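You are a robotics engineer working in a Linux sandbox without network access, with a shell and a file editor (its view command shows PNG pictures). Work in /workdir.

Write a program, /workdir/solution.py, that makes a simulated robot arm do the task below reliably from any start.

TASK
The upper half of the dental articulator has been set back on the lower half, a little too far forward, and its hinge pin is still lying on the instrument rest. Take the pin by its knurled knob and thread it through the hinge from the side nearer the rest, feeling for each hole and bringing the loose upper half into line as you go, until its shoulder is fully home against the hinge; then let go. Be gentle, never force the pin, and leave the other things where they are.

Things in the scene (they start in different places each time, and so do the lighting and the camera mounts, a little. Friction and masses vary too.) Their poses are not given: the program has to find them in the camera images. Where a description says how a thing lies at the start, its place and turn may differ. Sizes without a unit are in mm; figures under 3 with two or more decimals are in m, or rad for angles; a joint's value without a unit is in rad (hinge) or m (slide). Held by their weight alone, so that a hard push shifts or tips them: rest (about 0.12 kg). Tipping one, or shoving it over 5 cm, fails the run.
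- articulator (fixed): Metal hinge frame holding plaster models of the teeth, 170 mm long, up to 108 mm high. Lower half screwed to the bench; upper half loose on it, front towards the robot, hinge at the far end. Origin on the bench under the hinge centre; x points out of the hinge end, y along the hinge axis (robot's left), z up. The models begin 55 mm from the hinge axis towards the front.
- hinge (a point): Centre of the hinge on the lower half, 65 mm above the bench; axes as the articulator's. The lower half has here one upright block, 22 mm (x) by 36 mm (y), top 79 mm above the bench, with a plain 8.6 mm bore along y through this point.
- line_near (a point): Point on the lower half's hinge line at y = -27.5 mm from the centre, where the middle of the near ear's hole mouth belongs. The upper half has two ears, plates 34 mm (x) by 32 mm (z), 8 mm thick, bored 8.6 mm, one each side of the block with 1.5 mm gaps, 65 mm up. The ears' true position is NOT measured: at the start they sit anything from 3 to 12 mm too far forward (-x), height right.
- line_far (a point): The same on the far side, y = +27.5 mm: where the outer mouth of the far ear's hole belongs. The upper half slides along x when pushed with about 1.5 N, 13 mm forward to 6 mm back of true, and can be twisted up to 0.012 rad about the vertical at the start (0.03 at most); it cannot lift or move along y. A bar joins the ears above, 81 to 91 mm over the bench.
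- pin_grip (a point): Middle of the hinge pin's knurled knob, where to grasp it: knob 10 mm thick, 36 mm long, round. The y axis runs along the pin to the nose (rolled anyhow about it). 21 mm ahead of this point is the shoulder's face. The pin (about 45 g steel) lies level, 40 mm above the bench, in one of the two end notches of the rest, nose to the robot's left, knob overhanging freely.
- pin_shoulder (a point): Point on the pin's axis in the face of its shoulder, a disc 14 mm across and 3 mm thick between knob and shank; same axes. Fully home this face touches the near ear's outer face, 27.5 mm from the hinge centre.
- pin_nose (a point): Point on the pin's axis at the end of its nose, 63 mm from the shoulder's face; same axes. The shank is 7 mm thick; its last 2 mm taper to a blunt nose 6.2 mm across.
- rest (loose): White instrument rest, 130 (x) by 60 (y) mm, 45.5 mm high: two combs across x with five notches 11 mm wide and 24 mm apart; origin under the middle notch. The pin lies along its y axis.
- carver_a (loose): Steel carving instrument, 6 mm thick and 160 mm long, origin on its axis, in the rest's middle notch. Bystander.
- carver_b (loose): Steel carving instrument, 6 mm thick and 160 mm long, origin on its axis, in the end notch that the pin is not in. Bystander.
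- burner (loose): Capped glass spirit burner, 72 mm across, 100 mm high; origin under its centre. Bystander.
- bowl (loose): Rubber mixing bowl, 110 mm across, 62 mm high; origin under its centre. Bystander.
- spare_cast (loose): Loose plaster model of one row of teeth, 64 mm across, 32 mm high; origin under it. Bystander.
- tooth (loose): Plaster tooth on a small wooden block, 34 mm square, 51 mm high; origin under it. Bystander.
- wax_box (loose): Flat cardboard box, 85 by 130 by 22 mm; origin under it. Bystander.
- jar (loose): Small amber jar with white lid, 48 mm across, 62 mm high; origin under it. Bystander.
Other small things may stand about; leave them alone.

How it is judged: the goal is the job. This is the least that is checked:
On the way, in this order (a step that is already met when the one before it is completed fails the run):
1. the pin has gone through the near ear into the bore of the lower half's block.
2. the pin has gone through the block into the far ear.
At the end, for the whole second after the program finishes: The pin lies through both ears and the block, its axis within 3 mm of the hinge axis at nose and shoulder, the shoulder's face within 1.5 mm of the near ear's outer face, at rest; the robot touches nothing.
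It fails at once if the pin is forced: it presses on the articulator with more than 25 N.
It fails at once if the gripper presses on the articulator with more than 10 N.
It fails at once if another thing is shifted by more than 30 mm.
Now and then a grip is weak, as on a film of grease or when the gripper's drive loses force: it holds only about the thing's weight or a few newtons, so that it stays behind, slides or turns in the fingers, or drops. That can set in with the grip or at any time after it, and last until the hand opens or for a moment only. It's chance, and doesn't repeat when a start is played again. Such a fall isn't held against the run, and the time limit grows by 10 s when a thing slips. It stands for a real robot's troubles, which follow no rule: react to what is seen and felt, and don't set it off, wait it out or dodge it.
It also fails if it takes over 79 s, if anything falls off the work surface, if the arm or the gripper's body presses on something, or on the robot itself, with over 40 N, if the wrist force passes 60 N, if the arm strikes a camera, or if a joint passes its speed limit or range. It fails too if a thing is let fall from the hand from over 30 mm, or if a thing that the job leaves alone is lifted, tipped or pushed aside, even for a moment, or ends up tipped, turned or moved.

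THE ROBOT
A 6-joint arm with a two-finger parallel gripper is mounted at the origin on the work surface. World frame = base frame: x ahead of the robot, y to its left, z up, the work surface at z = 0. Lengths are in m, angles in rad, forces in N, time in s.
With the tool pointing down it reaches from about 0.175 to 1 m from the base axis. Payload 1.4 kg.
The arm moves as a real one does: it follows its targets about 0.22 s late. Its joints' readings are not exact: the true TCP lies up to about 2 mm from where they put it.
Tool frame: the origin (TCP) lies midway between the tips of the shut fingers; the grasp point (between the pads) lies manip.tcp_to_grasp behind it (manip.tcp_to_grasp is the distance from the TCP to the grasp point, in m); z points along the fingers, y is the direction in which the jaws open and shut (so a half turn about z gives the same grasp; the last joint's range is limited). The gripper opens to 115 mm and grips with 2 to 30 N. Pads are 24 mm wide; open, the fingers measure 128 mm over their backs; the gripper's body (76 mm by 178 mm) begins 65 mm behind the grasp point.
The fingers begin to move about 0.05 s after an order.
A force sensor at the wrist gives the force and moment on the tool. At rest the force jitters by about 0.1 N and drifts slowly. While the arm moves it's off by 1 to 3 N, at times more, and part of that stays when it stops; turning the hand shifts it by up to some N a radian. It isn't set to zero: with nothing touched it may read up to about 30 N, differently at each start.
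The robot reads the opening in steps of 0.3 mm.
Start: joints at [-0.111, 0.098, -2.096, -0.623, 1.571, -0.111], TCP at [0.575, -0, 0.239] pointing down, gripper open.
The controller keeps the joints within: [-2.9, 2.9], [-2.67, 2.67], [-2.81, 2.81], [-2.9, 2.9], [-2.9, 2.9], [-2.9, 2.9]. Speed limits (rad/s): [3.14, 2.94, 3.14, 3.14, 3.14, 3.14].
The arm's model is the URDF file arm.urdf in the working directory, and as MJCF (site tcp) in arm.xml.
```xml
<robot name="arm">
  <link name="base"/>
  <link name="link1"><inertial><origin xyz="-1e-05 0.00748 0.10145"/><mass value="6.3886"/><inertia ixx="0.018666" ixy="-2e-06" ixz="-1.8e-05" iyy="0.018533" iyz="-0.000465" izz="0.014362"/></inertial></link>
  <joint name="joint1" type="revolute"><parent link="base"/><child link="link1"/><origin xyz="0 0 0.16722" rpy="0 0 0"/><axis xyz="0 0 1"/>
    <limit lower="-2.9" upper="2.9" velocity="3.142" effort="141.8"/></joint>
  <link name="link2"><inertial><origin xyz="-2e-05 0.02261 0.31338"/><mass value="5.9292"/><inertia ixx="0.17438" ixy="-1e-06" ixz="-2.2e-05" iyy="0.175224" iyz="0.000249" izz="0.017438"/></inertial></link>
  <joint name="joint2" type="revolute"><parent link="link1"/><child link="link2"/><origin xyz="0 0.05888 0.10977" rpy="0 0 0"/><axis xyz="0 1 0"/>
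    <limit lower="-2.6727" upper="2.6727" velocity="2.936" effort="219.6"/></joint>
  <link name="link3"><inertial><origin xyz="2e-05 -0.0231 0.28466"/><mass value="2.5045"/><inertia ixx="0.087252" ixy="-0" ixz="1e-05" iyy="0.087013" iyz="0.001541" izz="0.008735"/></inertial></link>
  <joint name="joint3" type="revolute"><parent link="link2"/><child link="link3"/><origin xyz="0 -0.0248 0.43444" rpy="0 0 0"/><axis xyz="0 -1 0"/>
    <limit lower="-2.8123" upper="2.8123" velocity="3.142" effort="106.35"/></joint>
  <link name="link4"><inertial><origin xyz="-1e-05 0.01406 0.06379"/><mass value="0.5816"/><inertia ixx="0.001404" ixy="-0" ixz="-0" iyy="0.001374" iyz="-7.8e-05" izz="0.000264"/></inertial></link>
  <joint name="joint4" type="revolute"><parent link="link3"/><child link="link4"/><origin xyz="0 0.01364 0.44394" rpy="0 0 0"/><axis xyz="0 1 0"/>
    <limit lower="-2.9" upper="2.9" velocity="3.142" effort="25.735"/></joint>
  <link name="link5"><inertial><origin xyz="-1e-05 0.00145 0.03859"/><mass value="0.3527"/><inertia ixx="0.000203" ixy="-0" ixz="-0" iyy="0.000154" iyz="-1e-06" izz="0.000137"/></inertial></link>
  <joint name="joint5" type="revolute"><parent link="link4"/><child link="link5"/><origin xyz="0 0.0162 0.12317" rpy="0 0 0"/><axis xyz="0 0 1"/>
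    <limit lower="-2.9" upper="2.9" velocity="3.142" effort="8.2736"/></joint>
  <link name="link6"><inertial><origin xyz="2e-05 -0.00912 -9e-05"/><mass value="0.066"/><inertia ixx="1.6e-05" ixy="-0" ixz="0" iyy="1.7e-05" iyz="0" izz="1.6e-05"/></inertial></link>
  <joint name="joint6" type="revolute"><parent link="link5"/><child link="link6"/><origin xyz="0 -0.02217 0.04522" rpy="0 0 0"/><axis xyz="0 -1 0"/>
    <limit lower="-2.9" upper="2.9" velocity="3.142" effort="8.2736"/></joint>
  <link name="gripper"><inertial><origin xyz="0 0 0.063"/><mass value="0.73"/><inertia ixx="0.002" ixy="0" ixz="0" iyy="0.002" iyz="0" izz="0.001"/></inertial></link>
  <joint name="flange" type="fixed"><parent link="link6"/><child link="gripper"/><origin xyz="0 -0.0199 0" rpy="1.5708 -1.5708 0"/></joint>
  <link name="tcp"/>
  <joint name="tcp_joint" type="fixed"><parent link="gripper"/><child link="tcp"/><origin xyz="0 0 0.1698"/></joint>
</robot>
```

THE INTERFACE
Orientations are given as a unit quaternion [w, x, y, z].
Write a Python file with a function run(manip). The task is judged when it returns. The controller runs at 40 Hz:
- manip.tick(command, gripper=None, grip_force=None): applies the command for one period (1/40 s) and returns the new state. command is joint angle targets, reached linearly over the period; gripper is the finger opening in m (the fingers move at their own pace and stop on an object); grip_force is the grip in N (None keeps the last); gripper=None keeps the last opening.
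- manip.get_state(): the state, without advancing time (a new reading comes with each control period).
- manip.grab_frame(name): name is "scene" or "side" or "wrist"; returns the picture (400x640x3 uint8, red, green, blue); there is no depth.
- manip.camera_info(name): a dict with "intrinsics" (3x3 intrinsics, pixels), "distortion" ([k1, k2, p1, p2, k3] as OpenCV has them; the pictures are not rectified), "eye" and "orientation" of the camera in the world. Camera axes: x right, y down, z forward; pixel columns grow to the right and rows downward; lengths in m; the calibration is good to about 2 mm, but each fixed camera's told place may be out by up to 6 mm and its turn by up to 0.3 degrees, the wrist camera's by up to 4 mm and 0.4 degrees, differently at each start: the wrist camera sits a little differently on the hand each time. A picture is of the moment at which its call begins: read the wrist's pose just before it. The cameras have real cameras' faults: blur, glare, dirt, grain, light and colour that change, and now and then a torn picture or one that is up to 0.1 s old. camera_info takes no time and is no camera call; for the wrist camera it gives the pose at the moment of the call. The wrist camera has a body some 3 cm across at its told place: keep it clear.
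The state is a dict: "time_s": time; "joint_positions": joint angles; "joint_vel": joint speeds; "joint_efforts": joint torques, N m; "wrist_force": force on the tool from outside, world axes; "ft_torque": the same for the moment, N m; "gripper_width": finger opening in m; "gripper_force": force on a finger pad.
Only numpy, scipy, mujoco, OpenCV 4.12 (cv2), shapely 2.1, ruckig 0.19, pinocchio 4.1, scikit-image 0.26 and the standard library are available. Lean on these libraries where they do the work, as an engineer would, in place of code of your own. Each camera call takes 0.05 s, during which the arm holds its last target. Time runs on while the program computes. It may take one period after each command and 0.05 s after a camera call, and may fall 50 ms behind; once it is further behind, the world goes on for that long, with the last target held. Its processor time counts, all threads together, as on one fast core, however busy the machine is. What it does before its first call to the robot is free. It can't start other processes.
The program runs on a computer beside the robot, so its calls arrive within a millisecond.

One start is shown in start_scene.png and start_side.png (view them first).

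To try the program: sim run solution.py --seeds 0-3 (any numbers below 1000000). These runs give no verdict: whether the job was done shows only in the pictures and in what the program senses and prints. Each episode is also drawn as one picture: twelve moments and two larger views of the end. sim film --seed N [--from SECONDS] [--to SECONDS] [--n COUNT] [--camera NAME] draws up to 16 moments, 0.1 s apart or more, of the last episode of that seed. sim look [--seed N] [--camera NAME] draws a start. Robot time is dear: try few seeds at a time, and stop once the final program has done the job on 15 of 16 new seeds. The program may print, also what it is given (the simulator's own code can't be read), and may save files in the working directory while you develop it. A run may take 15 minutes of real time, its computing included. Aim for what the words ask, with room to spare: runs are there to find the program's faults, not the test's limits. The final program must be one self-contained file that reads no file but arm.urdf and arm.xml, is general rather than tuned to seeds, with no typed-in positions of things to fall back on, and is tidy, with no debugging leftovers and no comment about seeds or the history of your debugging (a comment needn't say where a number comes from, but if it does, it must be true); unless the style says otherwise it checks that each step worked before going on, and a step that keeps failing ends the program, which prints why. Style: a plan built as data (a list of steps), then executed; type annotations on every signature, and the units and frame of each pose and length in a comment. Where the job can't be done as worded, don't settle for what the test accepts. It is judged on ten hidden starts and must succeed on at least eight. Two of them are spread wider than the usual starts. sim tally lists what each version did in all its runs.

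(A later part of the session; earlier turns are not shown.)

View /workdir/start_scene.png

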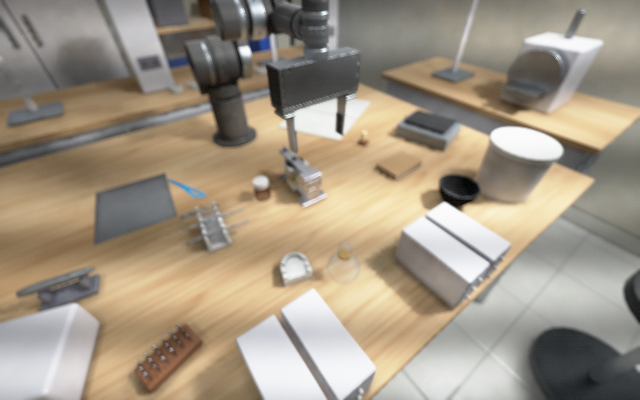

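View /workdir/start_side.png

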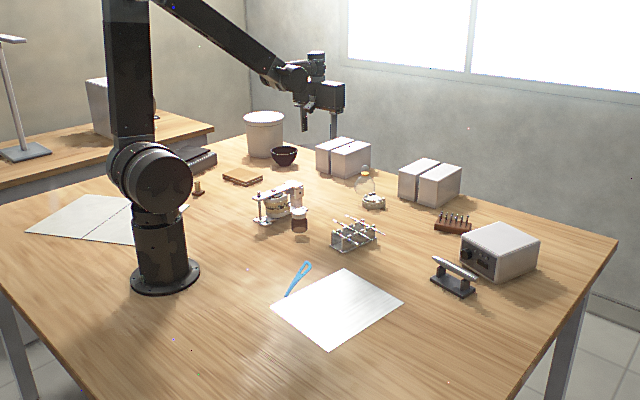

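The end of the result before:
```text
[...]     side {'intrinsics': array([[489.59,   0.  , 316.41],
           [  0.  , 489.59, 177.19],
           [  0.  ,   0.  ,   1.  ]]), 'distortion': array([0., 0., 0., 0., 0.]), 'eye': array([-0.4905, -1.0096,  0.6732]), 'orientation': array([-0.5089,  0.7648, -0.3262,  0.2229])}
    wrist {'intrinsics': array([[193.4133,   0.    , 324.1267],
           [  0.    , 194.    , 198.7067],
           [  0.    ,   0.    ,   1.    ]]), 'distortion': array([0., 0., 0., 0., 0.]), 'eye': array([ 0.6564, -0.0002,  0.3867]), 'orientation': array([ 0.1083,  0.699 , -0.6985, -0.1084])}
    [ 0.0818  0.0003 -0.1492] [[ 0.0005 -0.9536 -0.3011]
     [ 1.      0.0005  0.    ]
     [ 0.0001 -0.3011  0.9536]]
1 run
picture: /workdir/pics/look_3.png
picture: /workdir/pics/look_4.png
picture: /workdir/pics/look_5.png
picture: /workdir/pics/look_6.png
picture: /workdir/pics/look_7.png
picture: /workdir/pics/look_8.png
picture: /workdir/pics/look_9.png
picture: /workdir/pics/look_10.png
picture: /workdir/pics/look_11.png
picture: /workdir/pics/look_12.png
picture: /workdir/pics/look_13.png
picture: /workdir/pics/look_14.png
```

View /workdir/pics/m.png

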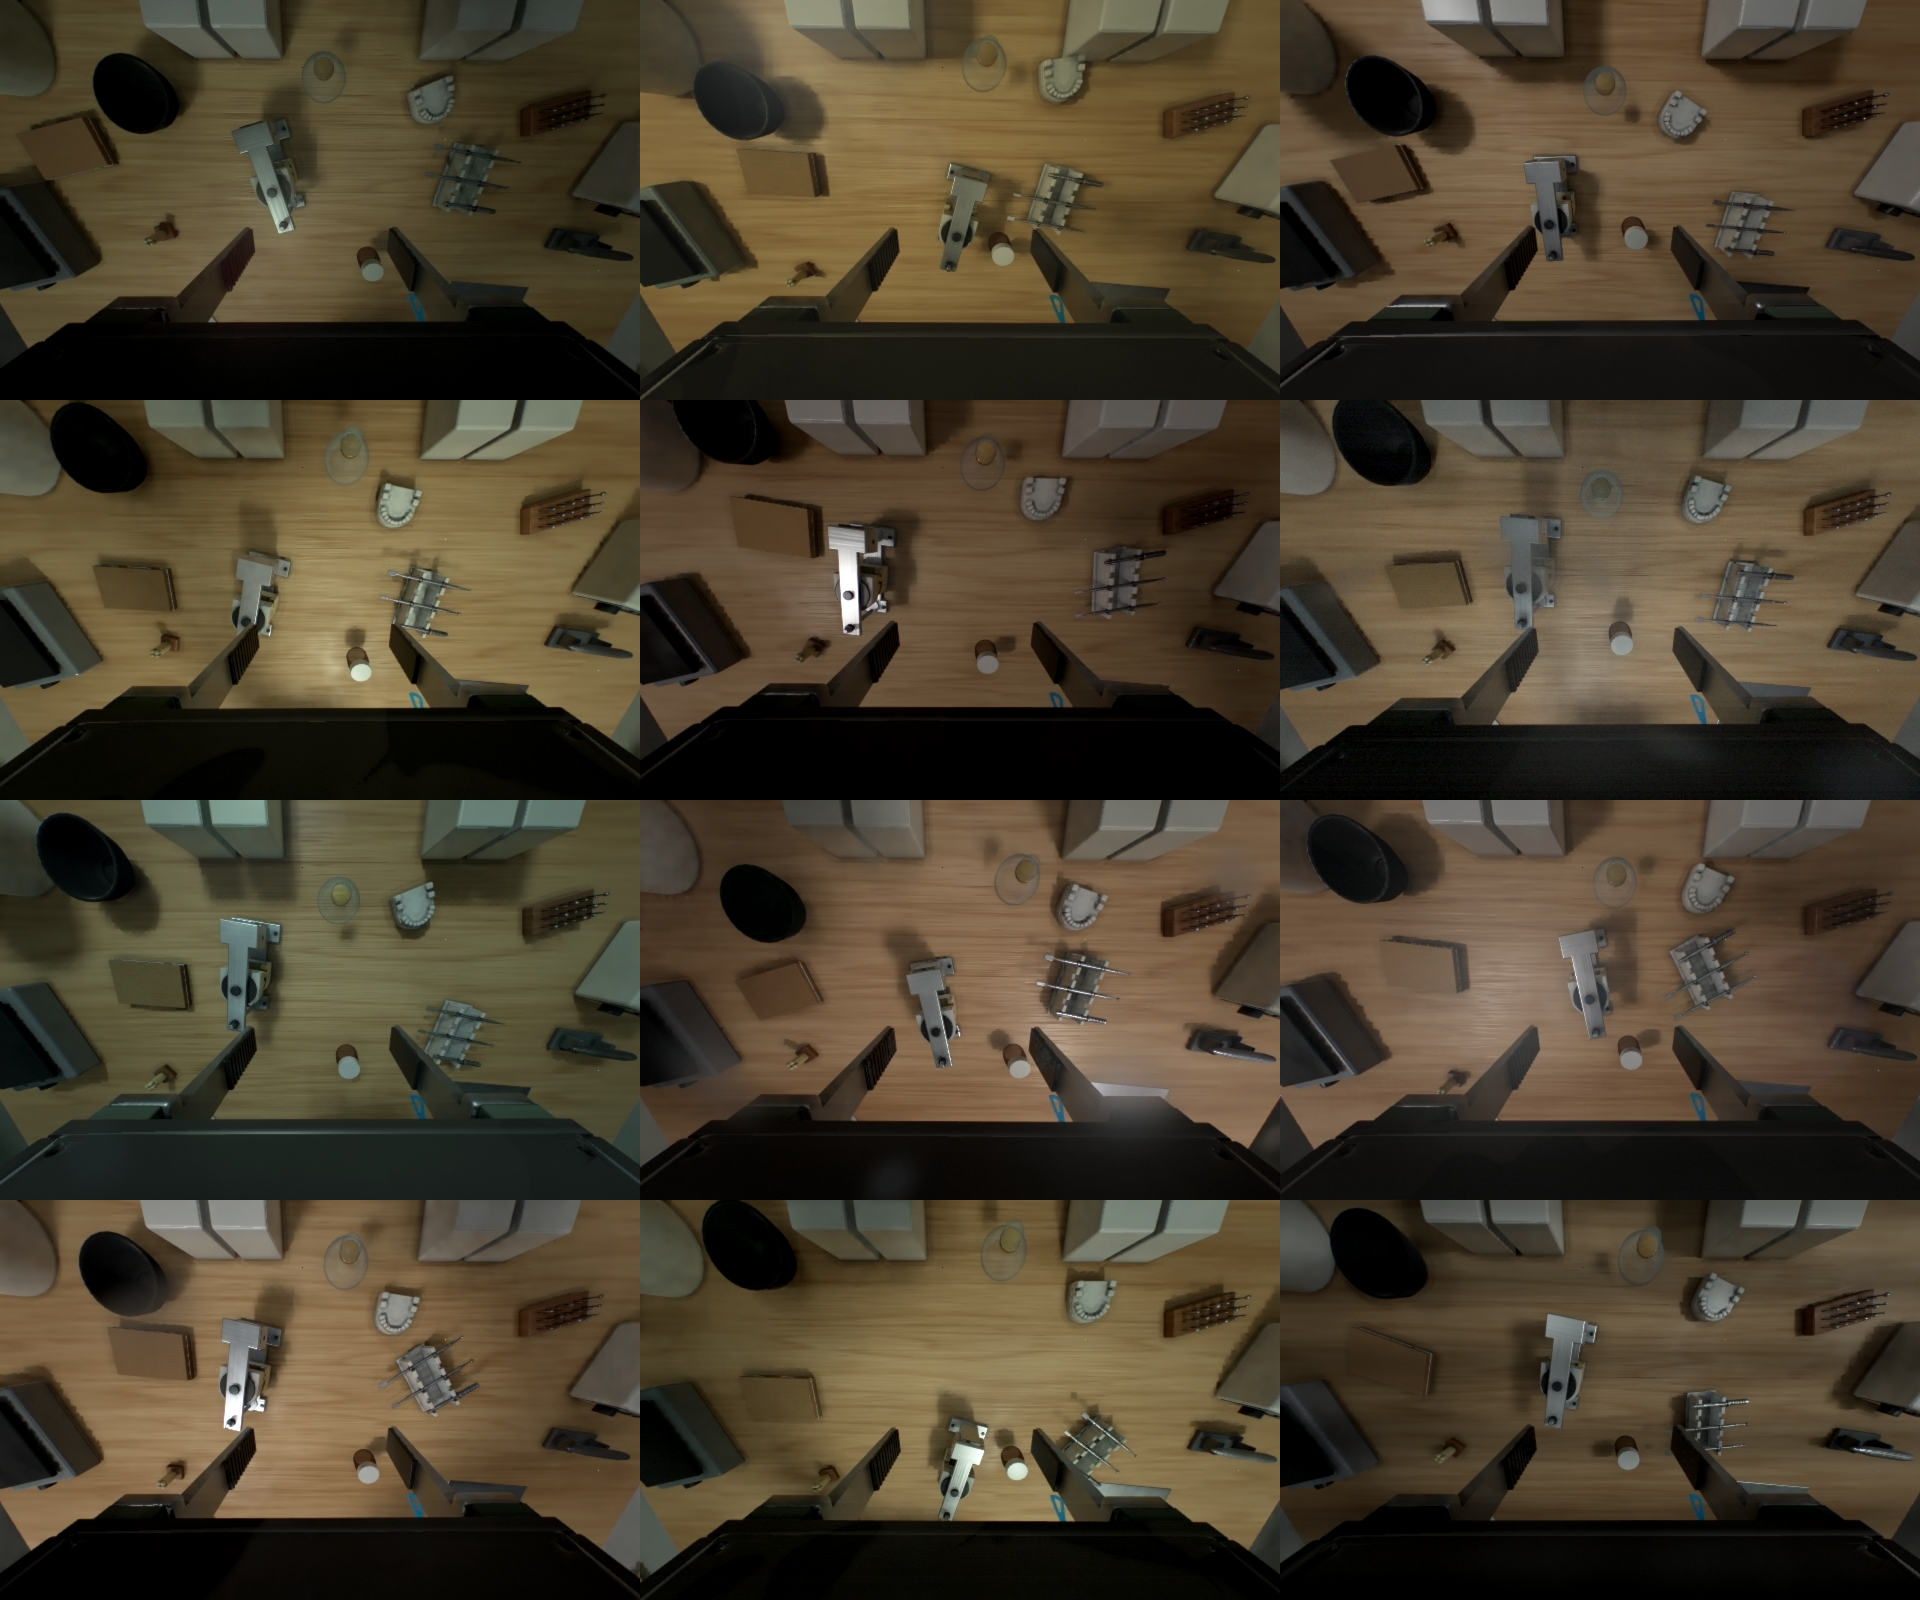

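```bash
cd /workdir; cat > dev/base.py <<'E'
import numpy as np, cv2, mujoco, pickle, time
from scipy.spatial.transform import Rotation as R, Slerp
np.set_printoptions(precision=4,suppress=True,linewidth=160)
def down(yaw,tilt=0.):
    return R.from_euler('z',yaw).as_matrix()@np.diag([1.,-1,-1])@R.from_euler('y',tilt).as_matrix()
class Arm:
    def __init__(s,manip):
        s.manip=manip; s.m=mujoco.MjModel.from_xml_path('arm.xml'); s.d=mujoco.MjData(s.m)
        s.st=manip.get_state(); s.q=np.array(s.st['joint_positions']); s.p,s.R=s.fk(s.q); s.log=[]; s.shots=[]
    def fk(s,q):
        s.d.qpos[:]=q; mujoco.mj_kinematics(s.m,s.d); return s.d.site_xpos[0].copy(), s.d.site_xmat[0].reshape(3,3).copy()
    def ik(s,p,Rm,q):
        q=q.copy(); J=np.zeros((6,6))
        for i in range(30):
            p0,R0=s.fk(q); e=np.r_[p-p0,cv2.Rodrigues(Rm@R0.T)[0].ravel()]
            if np.abs(e).max()<1e-6: break
            mujoco.mj_comPos(s.m,s.d); mujoco.mj_jacSite(s.m,s.d,J[:3],J[3:],0)
            q+=np.linalg.solve(J.T@J+1e-6*np.eye(6),J.T@e)
        return q
    def tick(s,**k):
        s.st=s.manip.tick(s.q,**k); s.log.append((s.st,s.q.copy(),s.p.copy(),s.fk(s.st['joint_positions'])[0]))
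    def wait(s,t,**k):
        for i in range(int(t*40)): s.tick(**k)
    def move(s,p,Rm,T):
        p0=s.p.copy(); R0=s.R.copy(); rv=R.from_matrix(Rm@R0.T).as_rotvec(); n=int(T*40)
        for i in range(1,n+1):
            u=i/n; u=u**3*(10-15*u+6*u*u)
            s.p=p0+u*(np.array(p)-p0); s.R=R.from_rotvec(rv*u).as_matrix()@R0; s.q=s.ik(s.p,s.R,s.q); s.tick()
    def shot(s,name='wrist'):
        c=s.manip.camera_info(name); st=s.manip.get_state(); im=s.manip.grab_frame(name)
        s.shots.append(dict(name=name,c=c,st=st,im=im,tcp=s.fk(st['joint_positions'])))
E
cat dev/base.py > dev/p1.py; cat >> dev/p1.py <<'E'
def run(manip):
    a=Arm(manip); a.shot()
    a.move([0.5,-0.05,0.33],down(0,0.3),1.5); a.wait(.6); a.shot()
    def view(target,yaw,tilt,dist,T=1.6):
        Rt=down(yaw,tilt); ax=Rt@np.array([-0.3011,0,0.9536]); eye=np.array(target)-ax*dist
        p=eye-Rt@np.array([0.0818,0,-0.1492]); print(p)
        a.move(p,Rt,T); a.wait(.7); a.shot()
    H=[0.56,0.155,0.07]; ya=-0.34
    view(H,ya,0.3,0.25)
    view(H,ya+1.57,0.3,0.24,2)
    view(H,ya+1.57,0.8,0.24)
    view(H,ya+0.8,0.0,0.25)
    view(H,ya,-0.3,0.25)
    view(H,ya-1.57,-0.4,0.27,2.2)
    view(H,ya-1.57,0.,0.25)
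    Q=[0.46,-0.26,0.04]
    view(Q,-0.4-1.57,0.,0.22,2.5)
    view(Q,-0.4,0.3,0.2,2)
    view(Q,-0.4,-0.3,0.22)
    view(Q,-0.4+1.57,0.0,0.22,2.2)
    view(Q,-0.4+1.57,0.3,0.2)
    pickle.dump((a.shots,a.log),open('data/p1.pkl','wb'))
    for s in a.shots:
        p,Rt=s['tcp']; c=s['c']; print(Rt.T@(c['eye']-p), R.from_matrix(Rt.T@R.from_quat(c['orientation'],scalar_first=True).as_matrix()).as_rotvec(), s['st']['wrist_force'])
E
sim run dev/p1.py --seeds 0
python - <<'E'
import pickle,cv2,numpy as np
S,L=pickle.load(open('data/p1.pkl','rb'))
im=[s['im'][:,:,::-1] for s in S][1:]; im+= [im[0]*0]*2
cv2.imwrite('pics/m.png',np.vstack([np.hstack(im[i:i+3]) for i in range(0,15,3)]))
E
```

View /workdir/pics/m.png

```text
seed 0: ran (34.6 s)
  peaks (forces smoothed over 0.04 s; joint_speed as a share of its limit): {'wrist_N': 0.5, 'joint_speed': 0.52}
  printed:
    [0.5293 0.1659 0.1533]
    [0.5491 0.1242 0.1433]
    [0.5387 0.0949 0.1187]
    [0.5542 0.1521 0.1592]
    [0.579  0.1483 0.1571]
    [0.5461 0.1157 0.1699]
    [0.5622 0.1612 0.1592]
    [ 0.466  -0.2457  0.1006]
    [ 0.4297 -0.2472  0.0733]
    [ 0.4628 -0.2612  0.1025]
    [ 0.4539 -0.2743  0.1006]
    [ 0.4472 -0.2903  0.0733]
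    [ 0.0818  0.0003 -0.1492] [-0.24   -0.2401  1.5569] [  4.7835   9.2364 -15.4736]
    [ 0.0819  0.0003 -0.1492] [-0.2399 -0.24    1.5569] [  4.8801   9.6119 -15.8439]
    [ 0.0819  0.0003 -0.1492] [-0.24   -0.24    1.5569] [  5.7954   8.9598 -15.4944]
    [ 0.0818  0.0003 -0.1492] [-0.24   -0.24    1.5569] [  1.4237   8.2029 -15.5165]
    [ 0.0818  0.0003 -0.1492] [-0.24   -0.24    1.5569] [  1.7116   7.7822 -14.8333]
    [ 0.0818  0.0003 -0.1492] [-0.24   -0.24    1.5569] [  3.6548   9.1519 -15.7372]
    [ 0.0818  0.0003 -0.1492] [-0.2399 -0.24    1.5569] [  5.5228   9.2216 -15.5485]
    [ 0.0818  0.0003 -0.1492] [-0.24   -0.2401  1.5569] [  6.7334   5.0892 -15.7334]
    [ 0.0818  0.0003 -0.1492] [-0.24   -0.2401  1.5569] [  6.9615   4.8537 -15.4897]
    [ 0.0818  0.0003 -0.1492] [-0.2399 -0.24    1.5569] [  6.9131   5.0406 -15.5384]
    [ 0.0819  0.0003 -0.1492] [-0.24   -0.24    1.5569] [  6.0532   8.7491 -15.35  ]
    [ 0.0818  0.0003 -0.1492] [-0.24   -0.24    1.5569] [  5.609   8.935 -15.544]
    [ 0.0819  0.0003 -0.1492] [-0.2399 -0.24    1.5569] [  1.8768   8.0836 -15.336 ]
    [ 0.0818  0.0003 -0.1492] [-0.24   -0.24    1.5568] [  1.7548   8.1491 -14.9297]
seed 0 drawn, picture: /workdir/pics/film_2_0.png
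1 run
```

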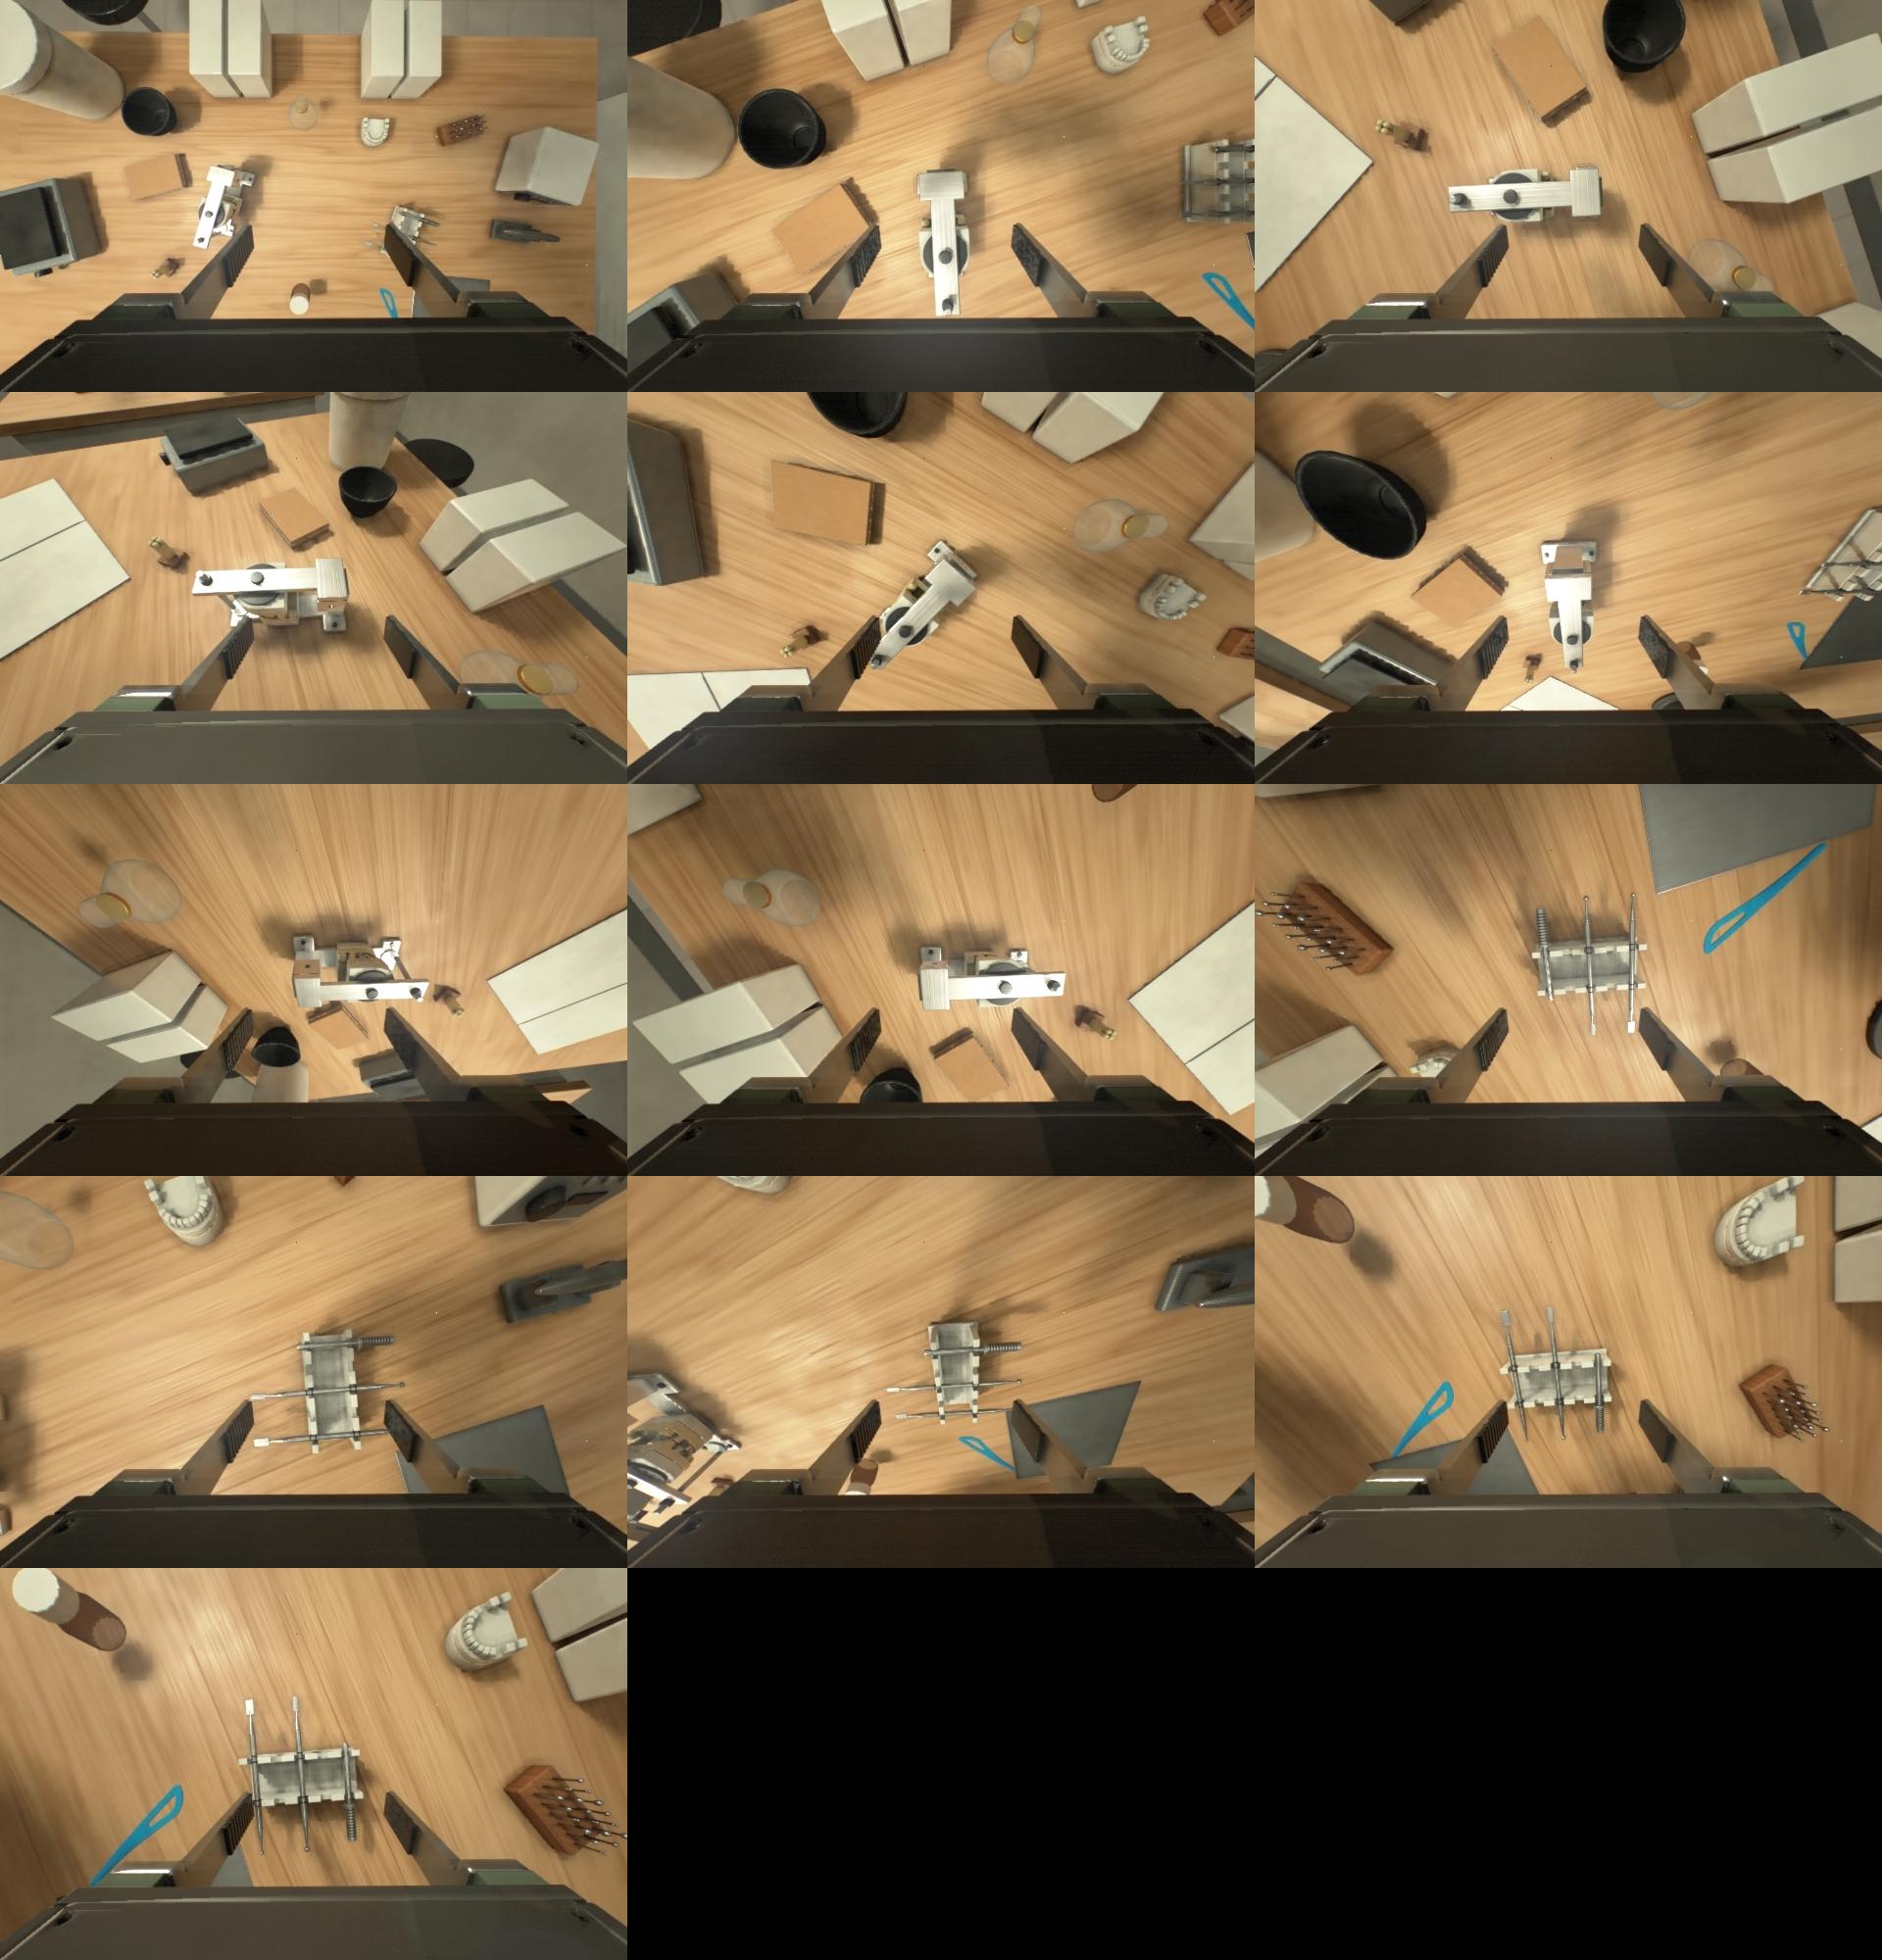

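```bash
cd /workdir; python - <<'E'
import pickle,cv2,numpy as np
S,L=pickle.load(open('data/p1.pkl','rb'))
def crop(i,cx,cy,w=200,h=150,k=4.5): 
    im=S[i]['im'][:,:,::-1]; return cv2.resize(im[cy-h//2:cy+h//2,cx-w//2:cx+w//2],None,fx=k,fy=k,interpolation=cv2.INTER_CUBIC)
a=[crop(4,280,205),crop(7,360,195),crop(3,280,200),crop(6,320,210),crop(5,300,215),crop(8,370,200)]
cv2.imwrite('pics/m.png',np.vstack([np.hstack(a[i:i+2]) for i in range(0,6,2)]))
a=[crop(9,340,190),crop(10,335,215),crop(12,310,205),crop(13,310,210)]
cv2.imwrite('pics/m2.png',np.vstack([np.hstack(a[i:i+2]) for i in range(0,4,2)]))
for st,q,p,pm in L[60:200:5]: print(np.round((pm-p)*1000,2), np.round(st['wrist_force'],2))
E
```

View /workdir/pics/m.png

View /workdir/pics/m2.png

```text
[ 2.05  1.39 -2.06] [  4.29   9.49 -15.39]
[ 0.82  0.45 -0.91] [  4.86   9.41 -15.54]
[ 0.43  0.22 -0.82] [  5.     9.45 -15.53]
[ 0.26  0.17 -0.6 ] [  5.27   9.47 -15.65]
[ 0.14  0.11 -0.32] [  5.01   9.48 -15.73]
[ 0.04 -0.01 -0.04] [  4.93   9.57 -15.68]
[-0.28 -2.36  1.89] [  4.84   9.47 -15.73]
[-1.23 -9.98  8.56] [  4.64   9.09 -15.64]
[ -2.5  -20.78  18.18] [  5.02   8.61 -15.05]
[ -3.96 -32.37  27.37] [  5.65  10.04 -16.39]
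[ -5.13 -42.87  35.93] [  5.33   7.95 -14.95]
[ -5.82 -50.15  41.87] [  3.81   6.56 -14.15]
[ -6.05 -52.85  43.79] [  5.24   9.44 -15.52]
[ -5.86 -50.57  41.38] [  5.66   8.57 -14.49]
[ -5.95 -43.7   34.35] [  4.5    8.07 -16.3 ]
[ -4.92 -33.26  25.3 ] [  6.56   9.81 -16.86]
[ -3.66 -21.14  15.07] [  4.85   8.78 -17.36]
[ -2.52 -10.07   5.85] [  5.64   9.31 -15.84]
[-1.45 -3.52  1.11] [  6.16   9.43 -15.31]
[-0.42 -1.32  0.95] [  5.24   9.28 -15.39]
[ 0.04 -0.72  1.25] [  5.68   8.77 -15.36]
[ 0.1  -0.48  0.86] [  5.8    8.84 -15.17]
[ 0.04 -0.32  0.38] [  5.59   9.13 -15.48]
[-0.   -0.14  0.15] [  5.8    8.96 -15.49]
[-0.05  0.04  0.07] [  5.68   8.9  -15.49]
[-0.22  0.67  0.3 ] [  5.56   8.73 -15.61]
[-0.39  2.58  1.  ] [  5.83   9.15 -15.05]
[-0.91  4.07  1.49] [  5.63   8.79 -15.52]
```

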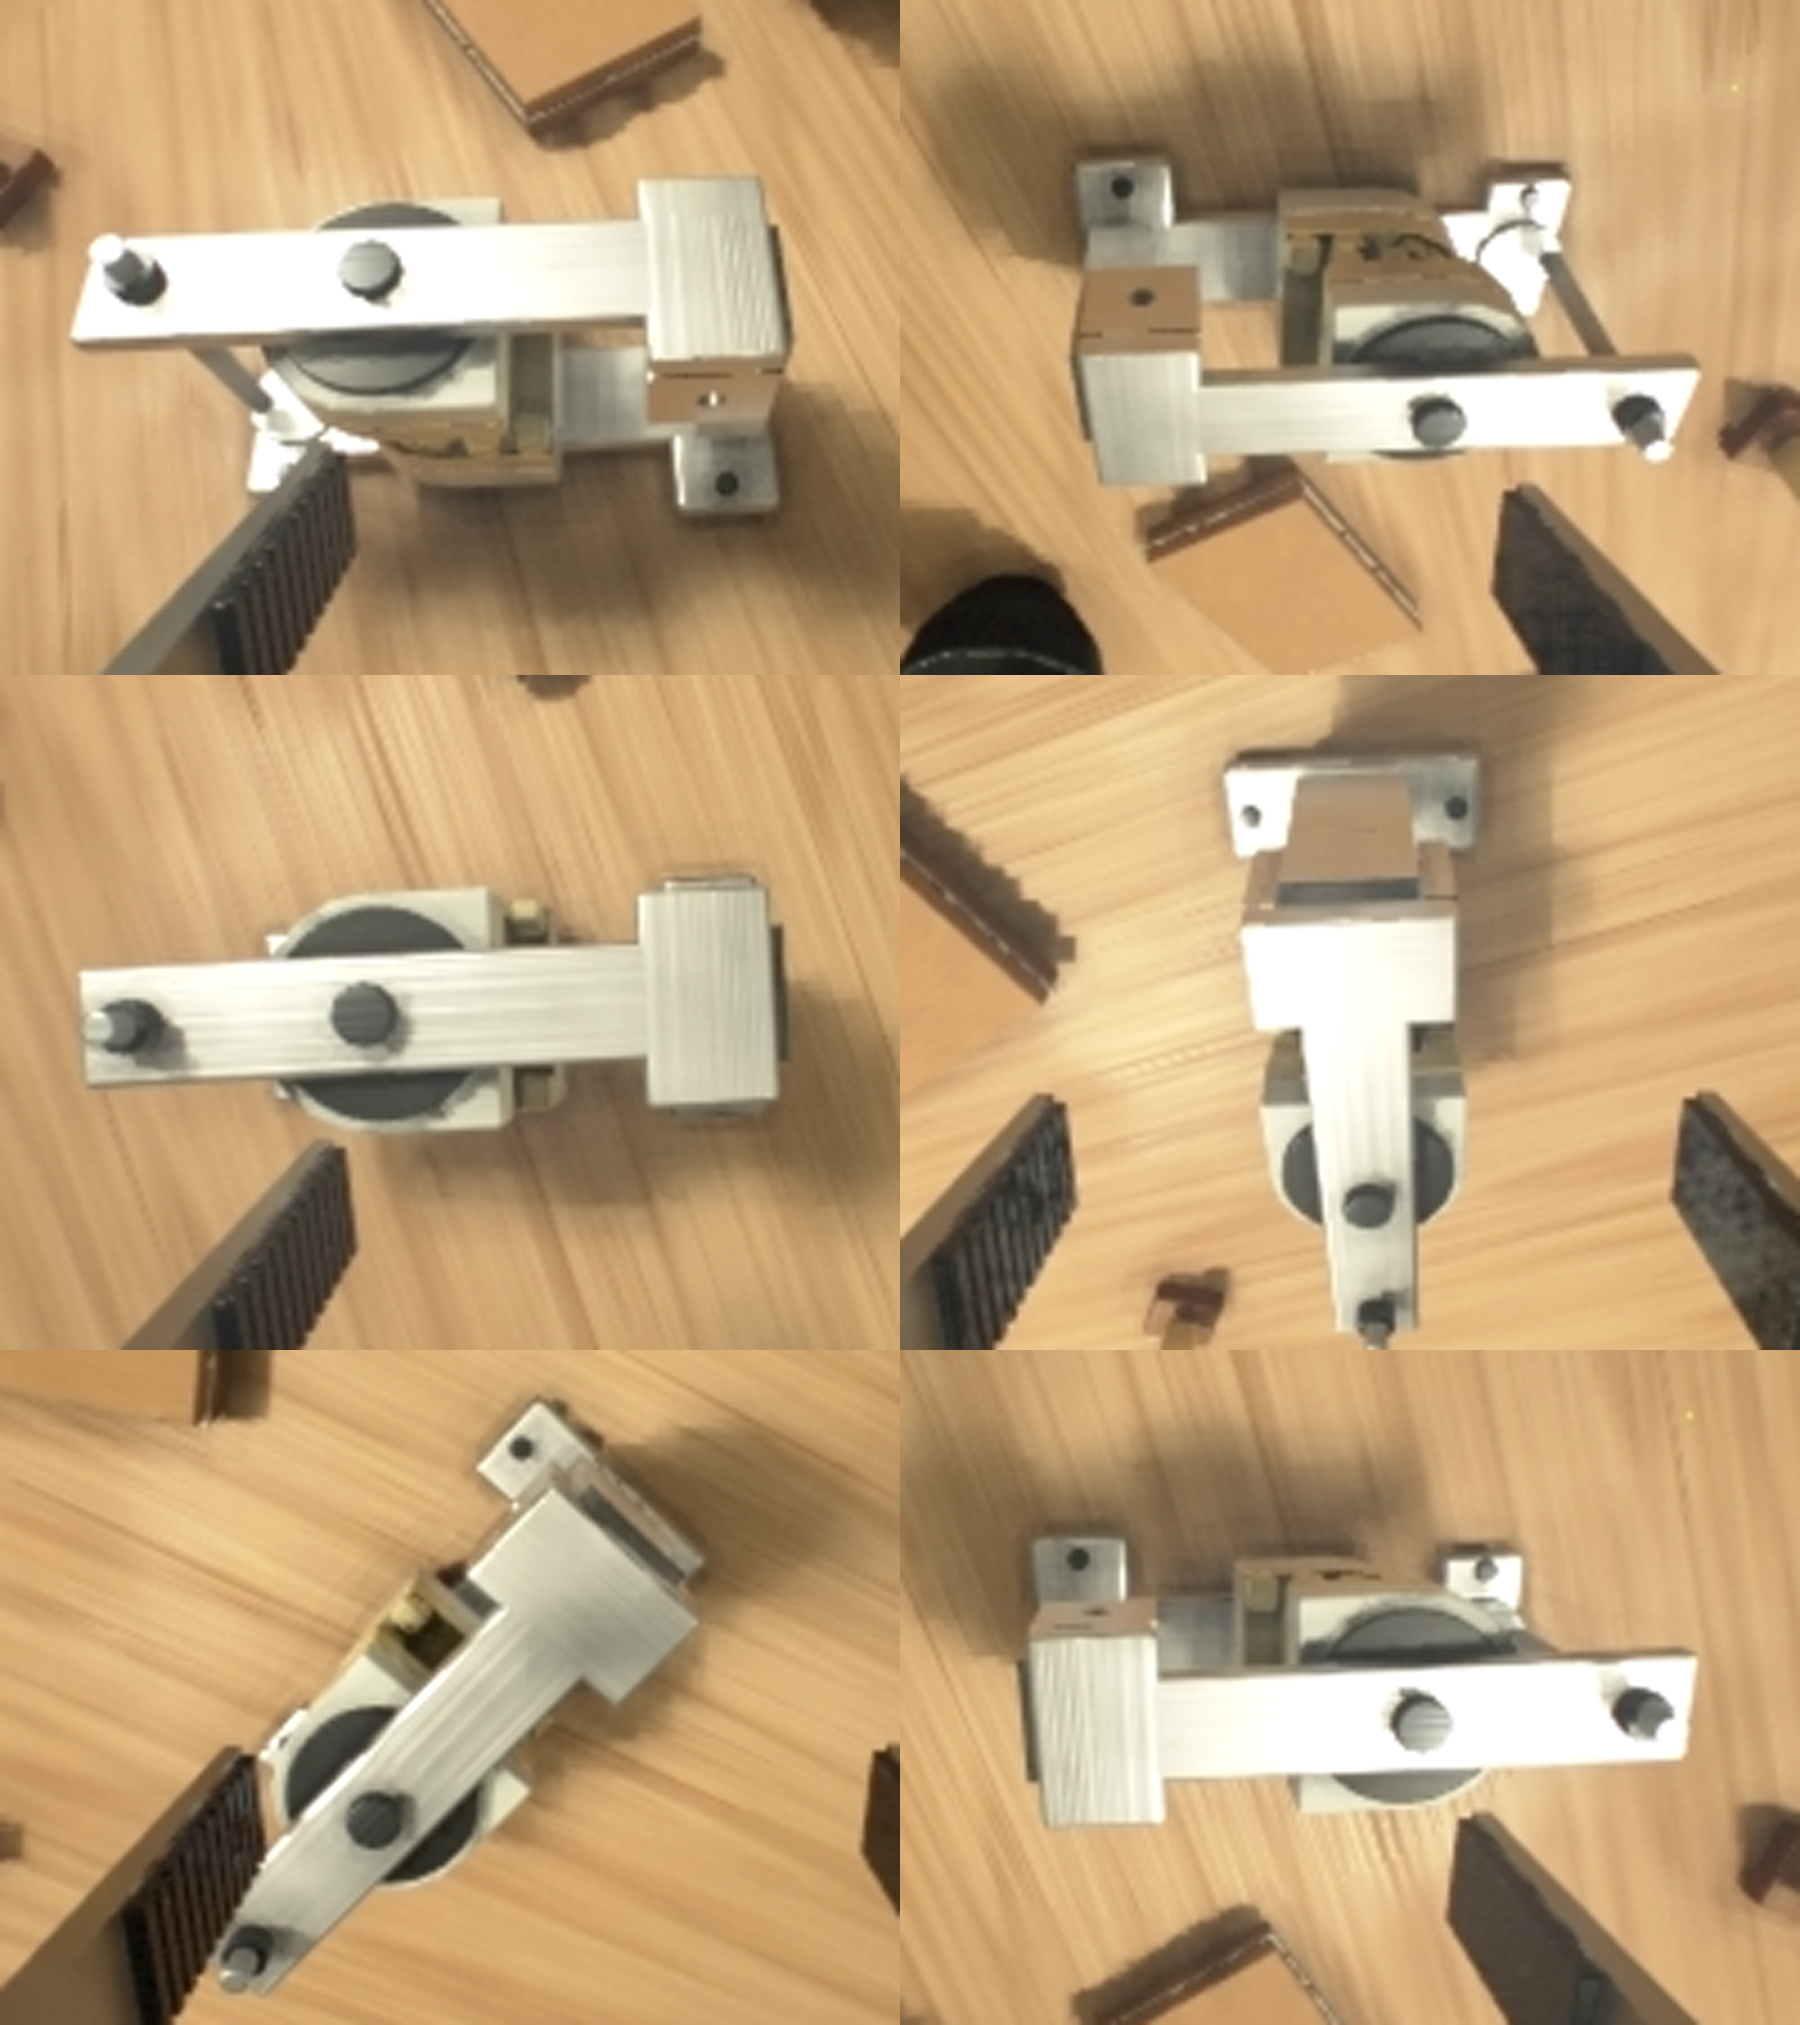

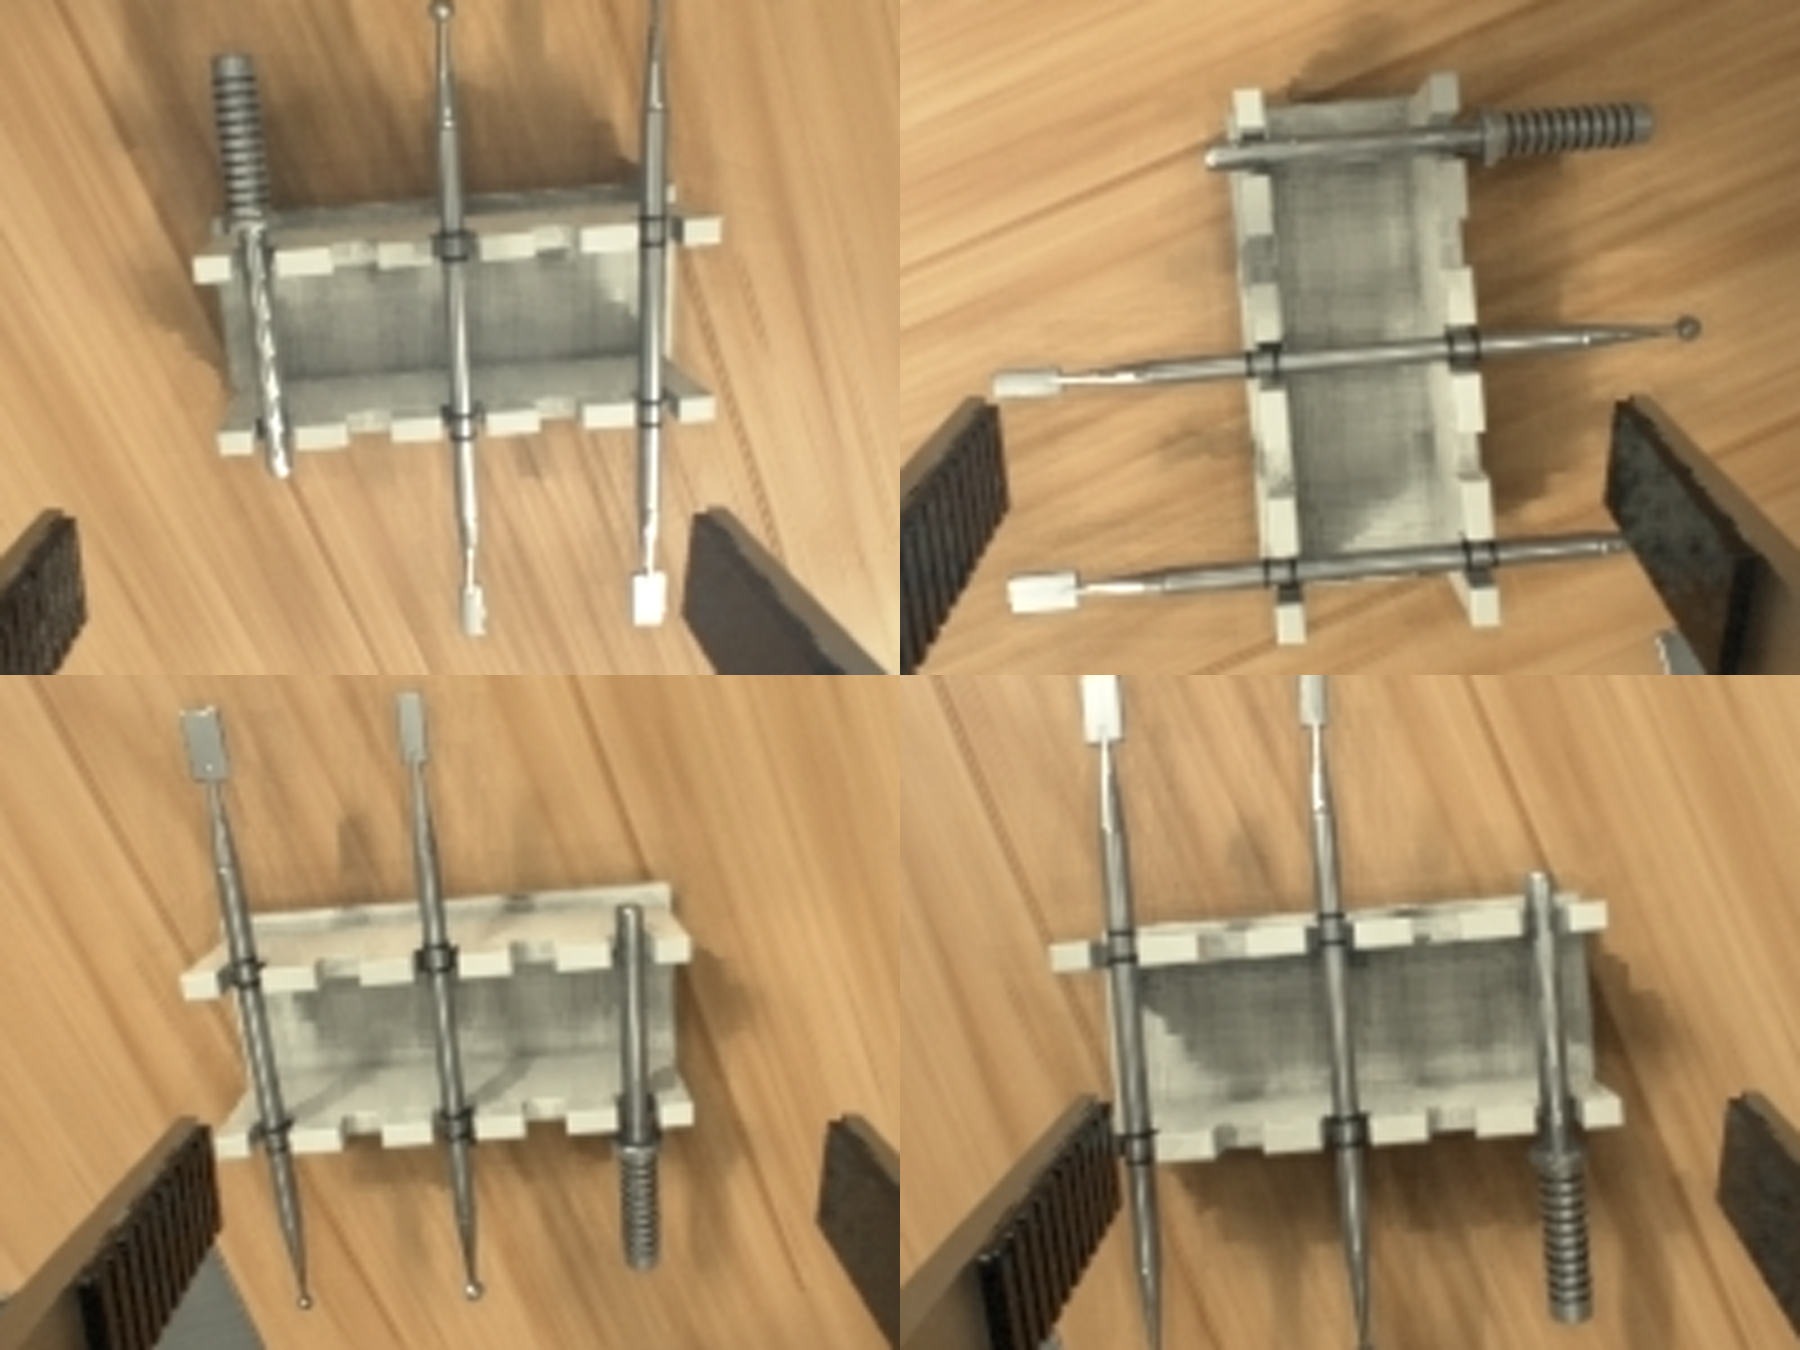

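```bash
cd /workdir; cat > dev/ba.py <<'E'
import pickle,cv2,numpy as np
from scipy.spatial.transform import Rotation as R
from scipy.optimize import least_squares
np.set_printoptions(precision=2,suppress=True,linewidth=160)
S,L=pickle.load(open('data/p1.pkl','rb'))
P={4:((180,130),(0,0),dict(BF=(760,177),FF=(638,180),FN=(648,362),BN=(784,357),tipN=(72,338),hole=(709,399),scN=(727,484),ftBN=(779,506),ftFN=(677,510),knob=(369,266),blF=(777,227),rootN=(645,317),rootF=(641,221))),
3:((180,125),(0,675),dict(BF=(765,888),FF=(640,895),FN=(648,1105),BN=(777,1099),tipN=(86,1087),tipF=(80,971),knob=(362,1013),blF=(781,927),blN=(789,1060),rootN=(646,1062),rootF=(641,944))),
7:((260,120),(900,0),dict(BN=(1083,355),FN=(1199,351),FF=(1205,482),BF=(1101,485),hole=(1141,297),scN=(1121,187),ftBN=(1077,163),ftFN=(1170,163),tipN=(1698,371),knob=(1439,423),f2B=(1491,181),f2F=(1571,180),earB=(1087,268),earF=(1198,266))),
6:((220,135),(900,675),dict(BF=(1241,926),BN=(1457,917),FN=(1453,1022),FF=(1254,1029),scF=(1251,816),scN=(1456,807),ftBF=(1224,770),ftBN=(1480,763),knob=(1369,1206),blF=(1279,882),blN=(1418,876),tipF=(1337,1330),tipN=(1418,1328),rootN=(1409,1023),rootF=(1303,1027))),
5:((200,140),(0,1350),dict(BF=(556,1490),BN=(697,1622),FN=(616,1704),FF=(468,1580),scF=(521,1448),ftBF=(541,1402),ftFF=(476,1468),knob=(376,1820),ftBN=(705,1560))),
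8:((270,125),(900,1350),dict(BN=(1029,1638),FN=(1156,1632),FF=(1165,1822),BF=(1044,1826),scN=(1078,1559),ftBN=(1034,1540),ftFN=(1125,1538),tipN=(1696,1655),tipF=(1686,1757),knob=(1422,1723),f2B=(1446,1556),f2F=(1523,1555),earB=(1042,1603),earF=(1156,1598))),
9:((240,115),(0,0),dict(a=(193,258),b=(196,284),c=(722,217),d=(721,242),e=(219,455),f=(714,420),g=(218,432),h=(714,397),nose=(279,474),butt=(232,58),ball=(442,9))),
10:((235,140),(900,0),dict(a=(1457,72),b=(1430,74),e=(1233,90),g=(1259,89),c=(1501,625),d=(1473,627),f=(1280,644),h=(1306,642),nose=(1208,159),butt=(1652,121),ball=(1688,327))),
12:((210,130),(0,675),dict(a=(693,1123),b=(692,1101),e=(688,934),g=(691,961),f=(181,974),h=(186,1000),c=(222,1157),nose=(628,908),butt=(641,1267),ball=(474,1291))),
13:((210,135),(900,675),dict(a=(1622,1123),b=(1620,1096),e=(1605,900),g=(1607,927),f=(1051,945),h=(1054,972),nose=(1538,874),butt=(1570,1319)))}
obs=[(i,n,(np.array(uv)-o2+.5)/4.5-.5+o1) for i,(o1,o2,d) in P.items() for n,uv in d.items()]
names=[n for n in sorted({o[1] for o in obs}) if sum(o[1]==n for o in obs)>1]; obs=[o for o in obs if o[1] in names]
def res(x):
    r=[]
    for i,n,uv in obs:
        c=S[i]['c'];Rc=R.from_quat(c['orientation'],scalar_first=True).as_matrix()
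        X=x[6:].reshape(-1,3)[names.index(n)]
        Y=R.from_rotvec(x[3:6]).as_matrix().T@(Rc.T@(X-c['eye'])-x[:3]); r+=list((c['intrinsics']@Y/Y[2])[:2]-uv)
    return np.r_[r,x[:3]/.01,x[3:6]/.02]
x0=np.r_[np.zeros(6),np.array([[.5,-.25,.04] if len(n)==1 or n in('nose','butt','ball') else [.55,.15,.05] for n in names]).ravel()]
o=least_squares(res,x0,loss='soft_l1',f_scale=.5); print(o.x[:6]*1000,np.std(o.fun))
X=dict(zip(names,o.x[6:].reshape(-1,3)))
c=(X['BF']+X['BN']+X['FF']+X['FN'])/4; d=c-(X['tipN']+X['tipF'])/2; y=np.arctan2(d[1],d[0]); print(c*1000,y)
c2=sum(X[k] for k in 'acef')/4; d=X['a']+X['e']-X['c']-X['f']; y2=np.arctan2(d[1],d[0]); print(c2*1000,y2)
for n in names:
    cc,yy=(c2,y2) if X[n][1]<0 else (c,y)
    print(n,R.from_euler('z',-yy).apply(X[n]-cc*[1,1,0])*1000)
E
python dev/ba.py
```

```text
[-2.64 -2.12  2.26  0.03  6.59 -1.28] 0.2944433219148345
[574.2  155.38  90.61] -0.2895416856123487
[ 437.99 -265.08   44.48] -0.31781085380673935
BF [16.26 26.12 91.21]
BN [ 16.04 -26.28  89.91]
FF [-16.1   26.3   91.38]
FN [-16.19 -26.13  89.94]
a [ 61.38 -24.87  44.7 ]
b [ 61.42 -18.8   44.7 ]
ball [  0.11 -74.3   39.31]
blF [21.58 17.72 79.25]
blN [ 21.53 -17.39  78.94]
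butt [ 46.76 -67.68  43.65]
c [-61.41 -24.79  44.51]
d [-61.72 -18.83  44.12]
e [61.65 24.87 44.05]
earB [ 17.49 -27.06  49.65]
earF [-16.76 -27.3   51.27]
f [-61.62  24.79  44.66]
f2B [-116.99  -28.18    8.81]
f2F [-143.89  -27.22    8.52]
ftBF [24.12 40.2  10.29]
ftBN [ 23.33 -40.3    7.75]
ftFN [ -7.64 -39.62   7.75]
g [61.34 18.7  44.97]
h [-61.13  18.69  45.67]
hole [  0.52 -26.27  64.63]
knob [-84.09   0.1   94.9 ]
nose [47.39 31.93 42.23]
rootF [-15.94  14.12  90.79]
rootN [-16.15 -14.67  90.93]
scF [ 8.02 34.26  9.82]
scN [  8.8  -33.24  11.16]
tipF [-156.29   14.39   89.84]
tipN [-154.06  -14.39   92.18]
```

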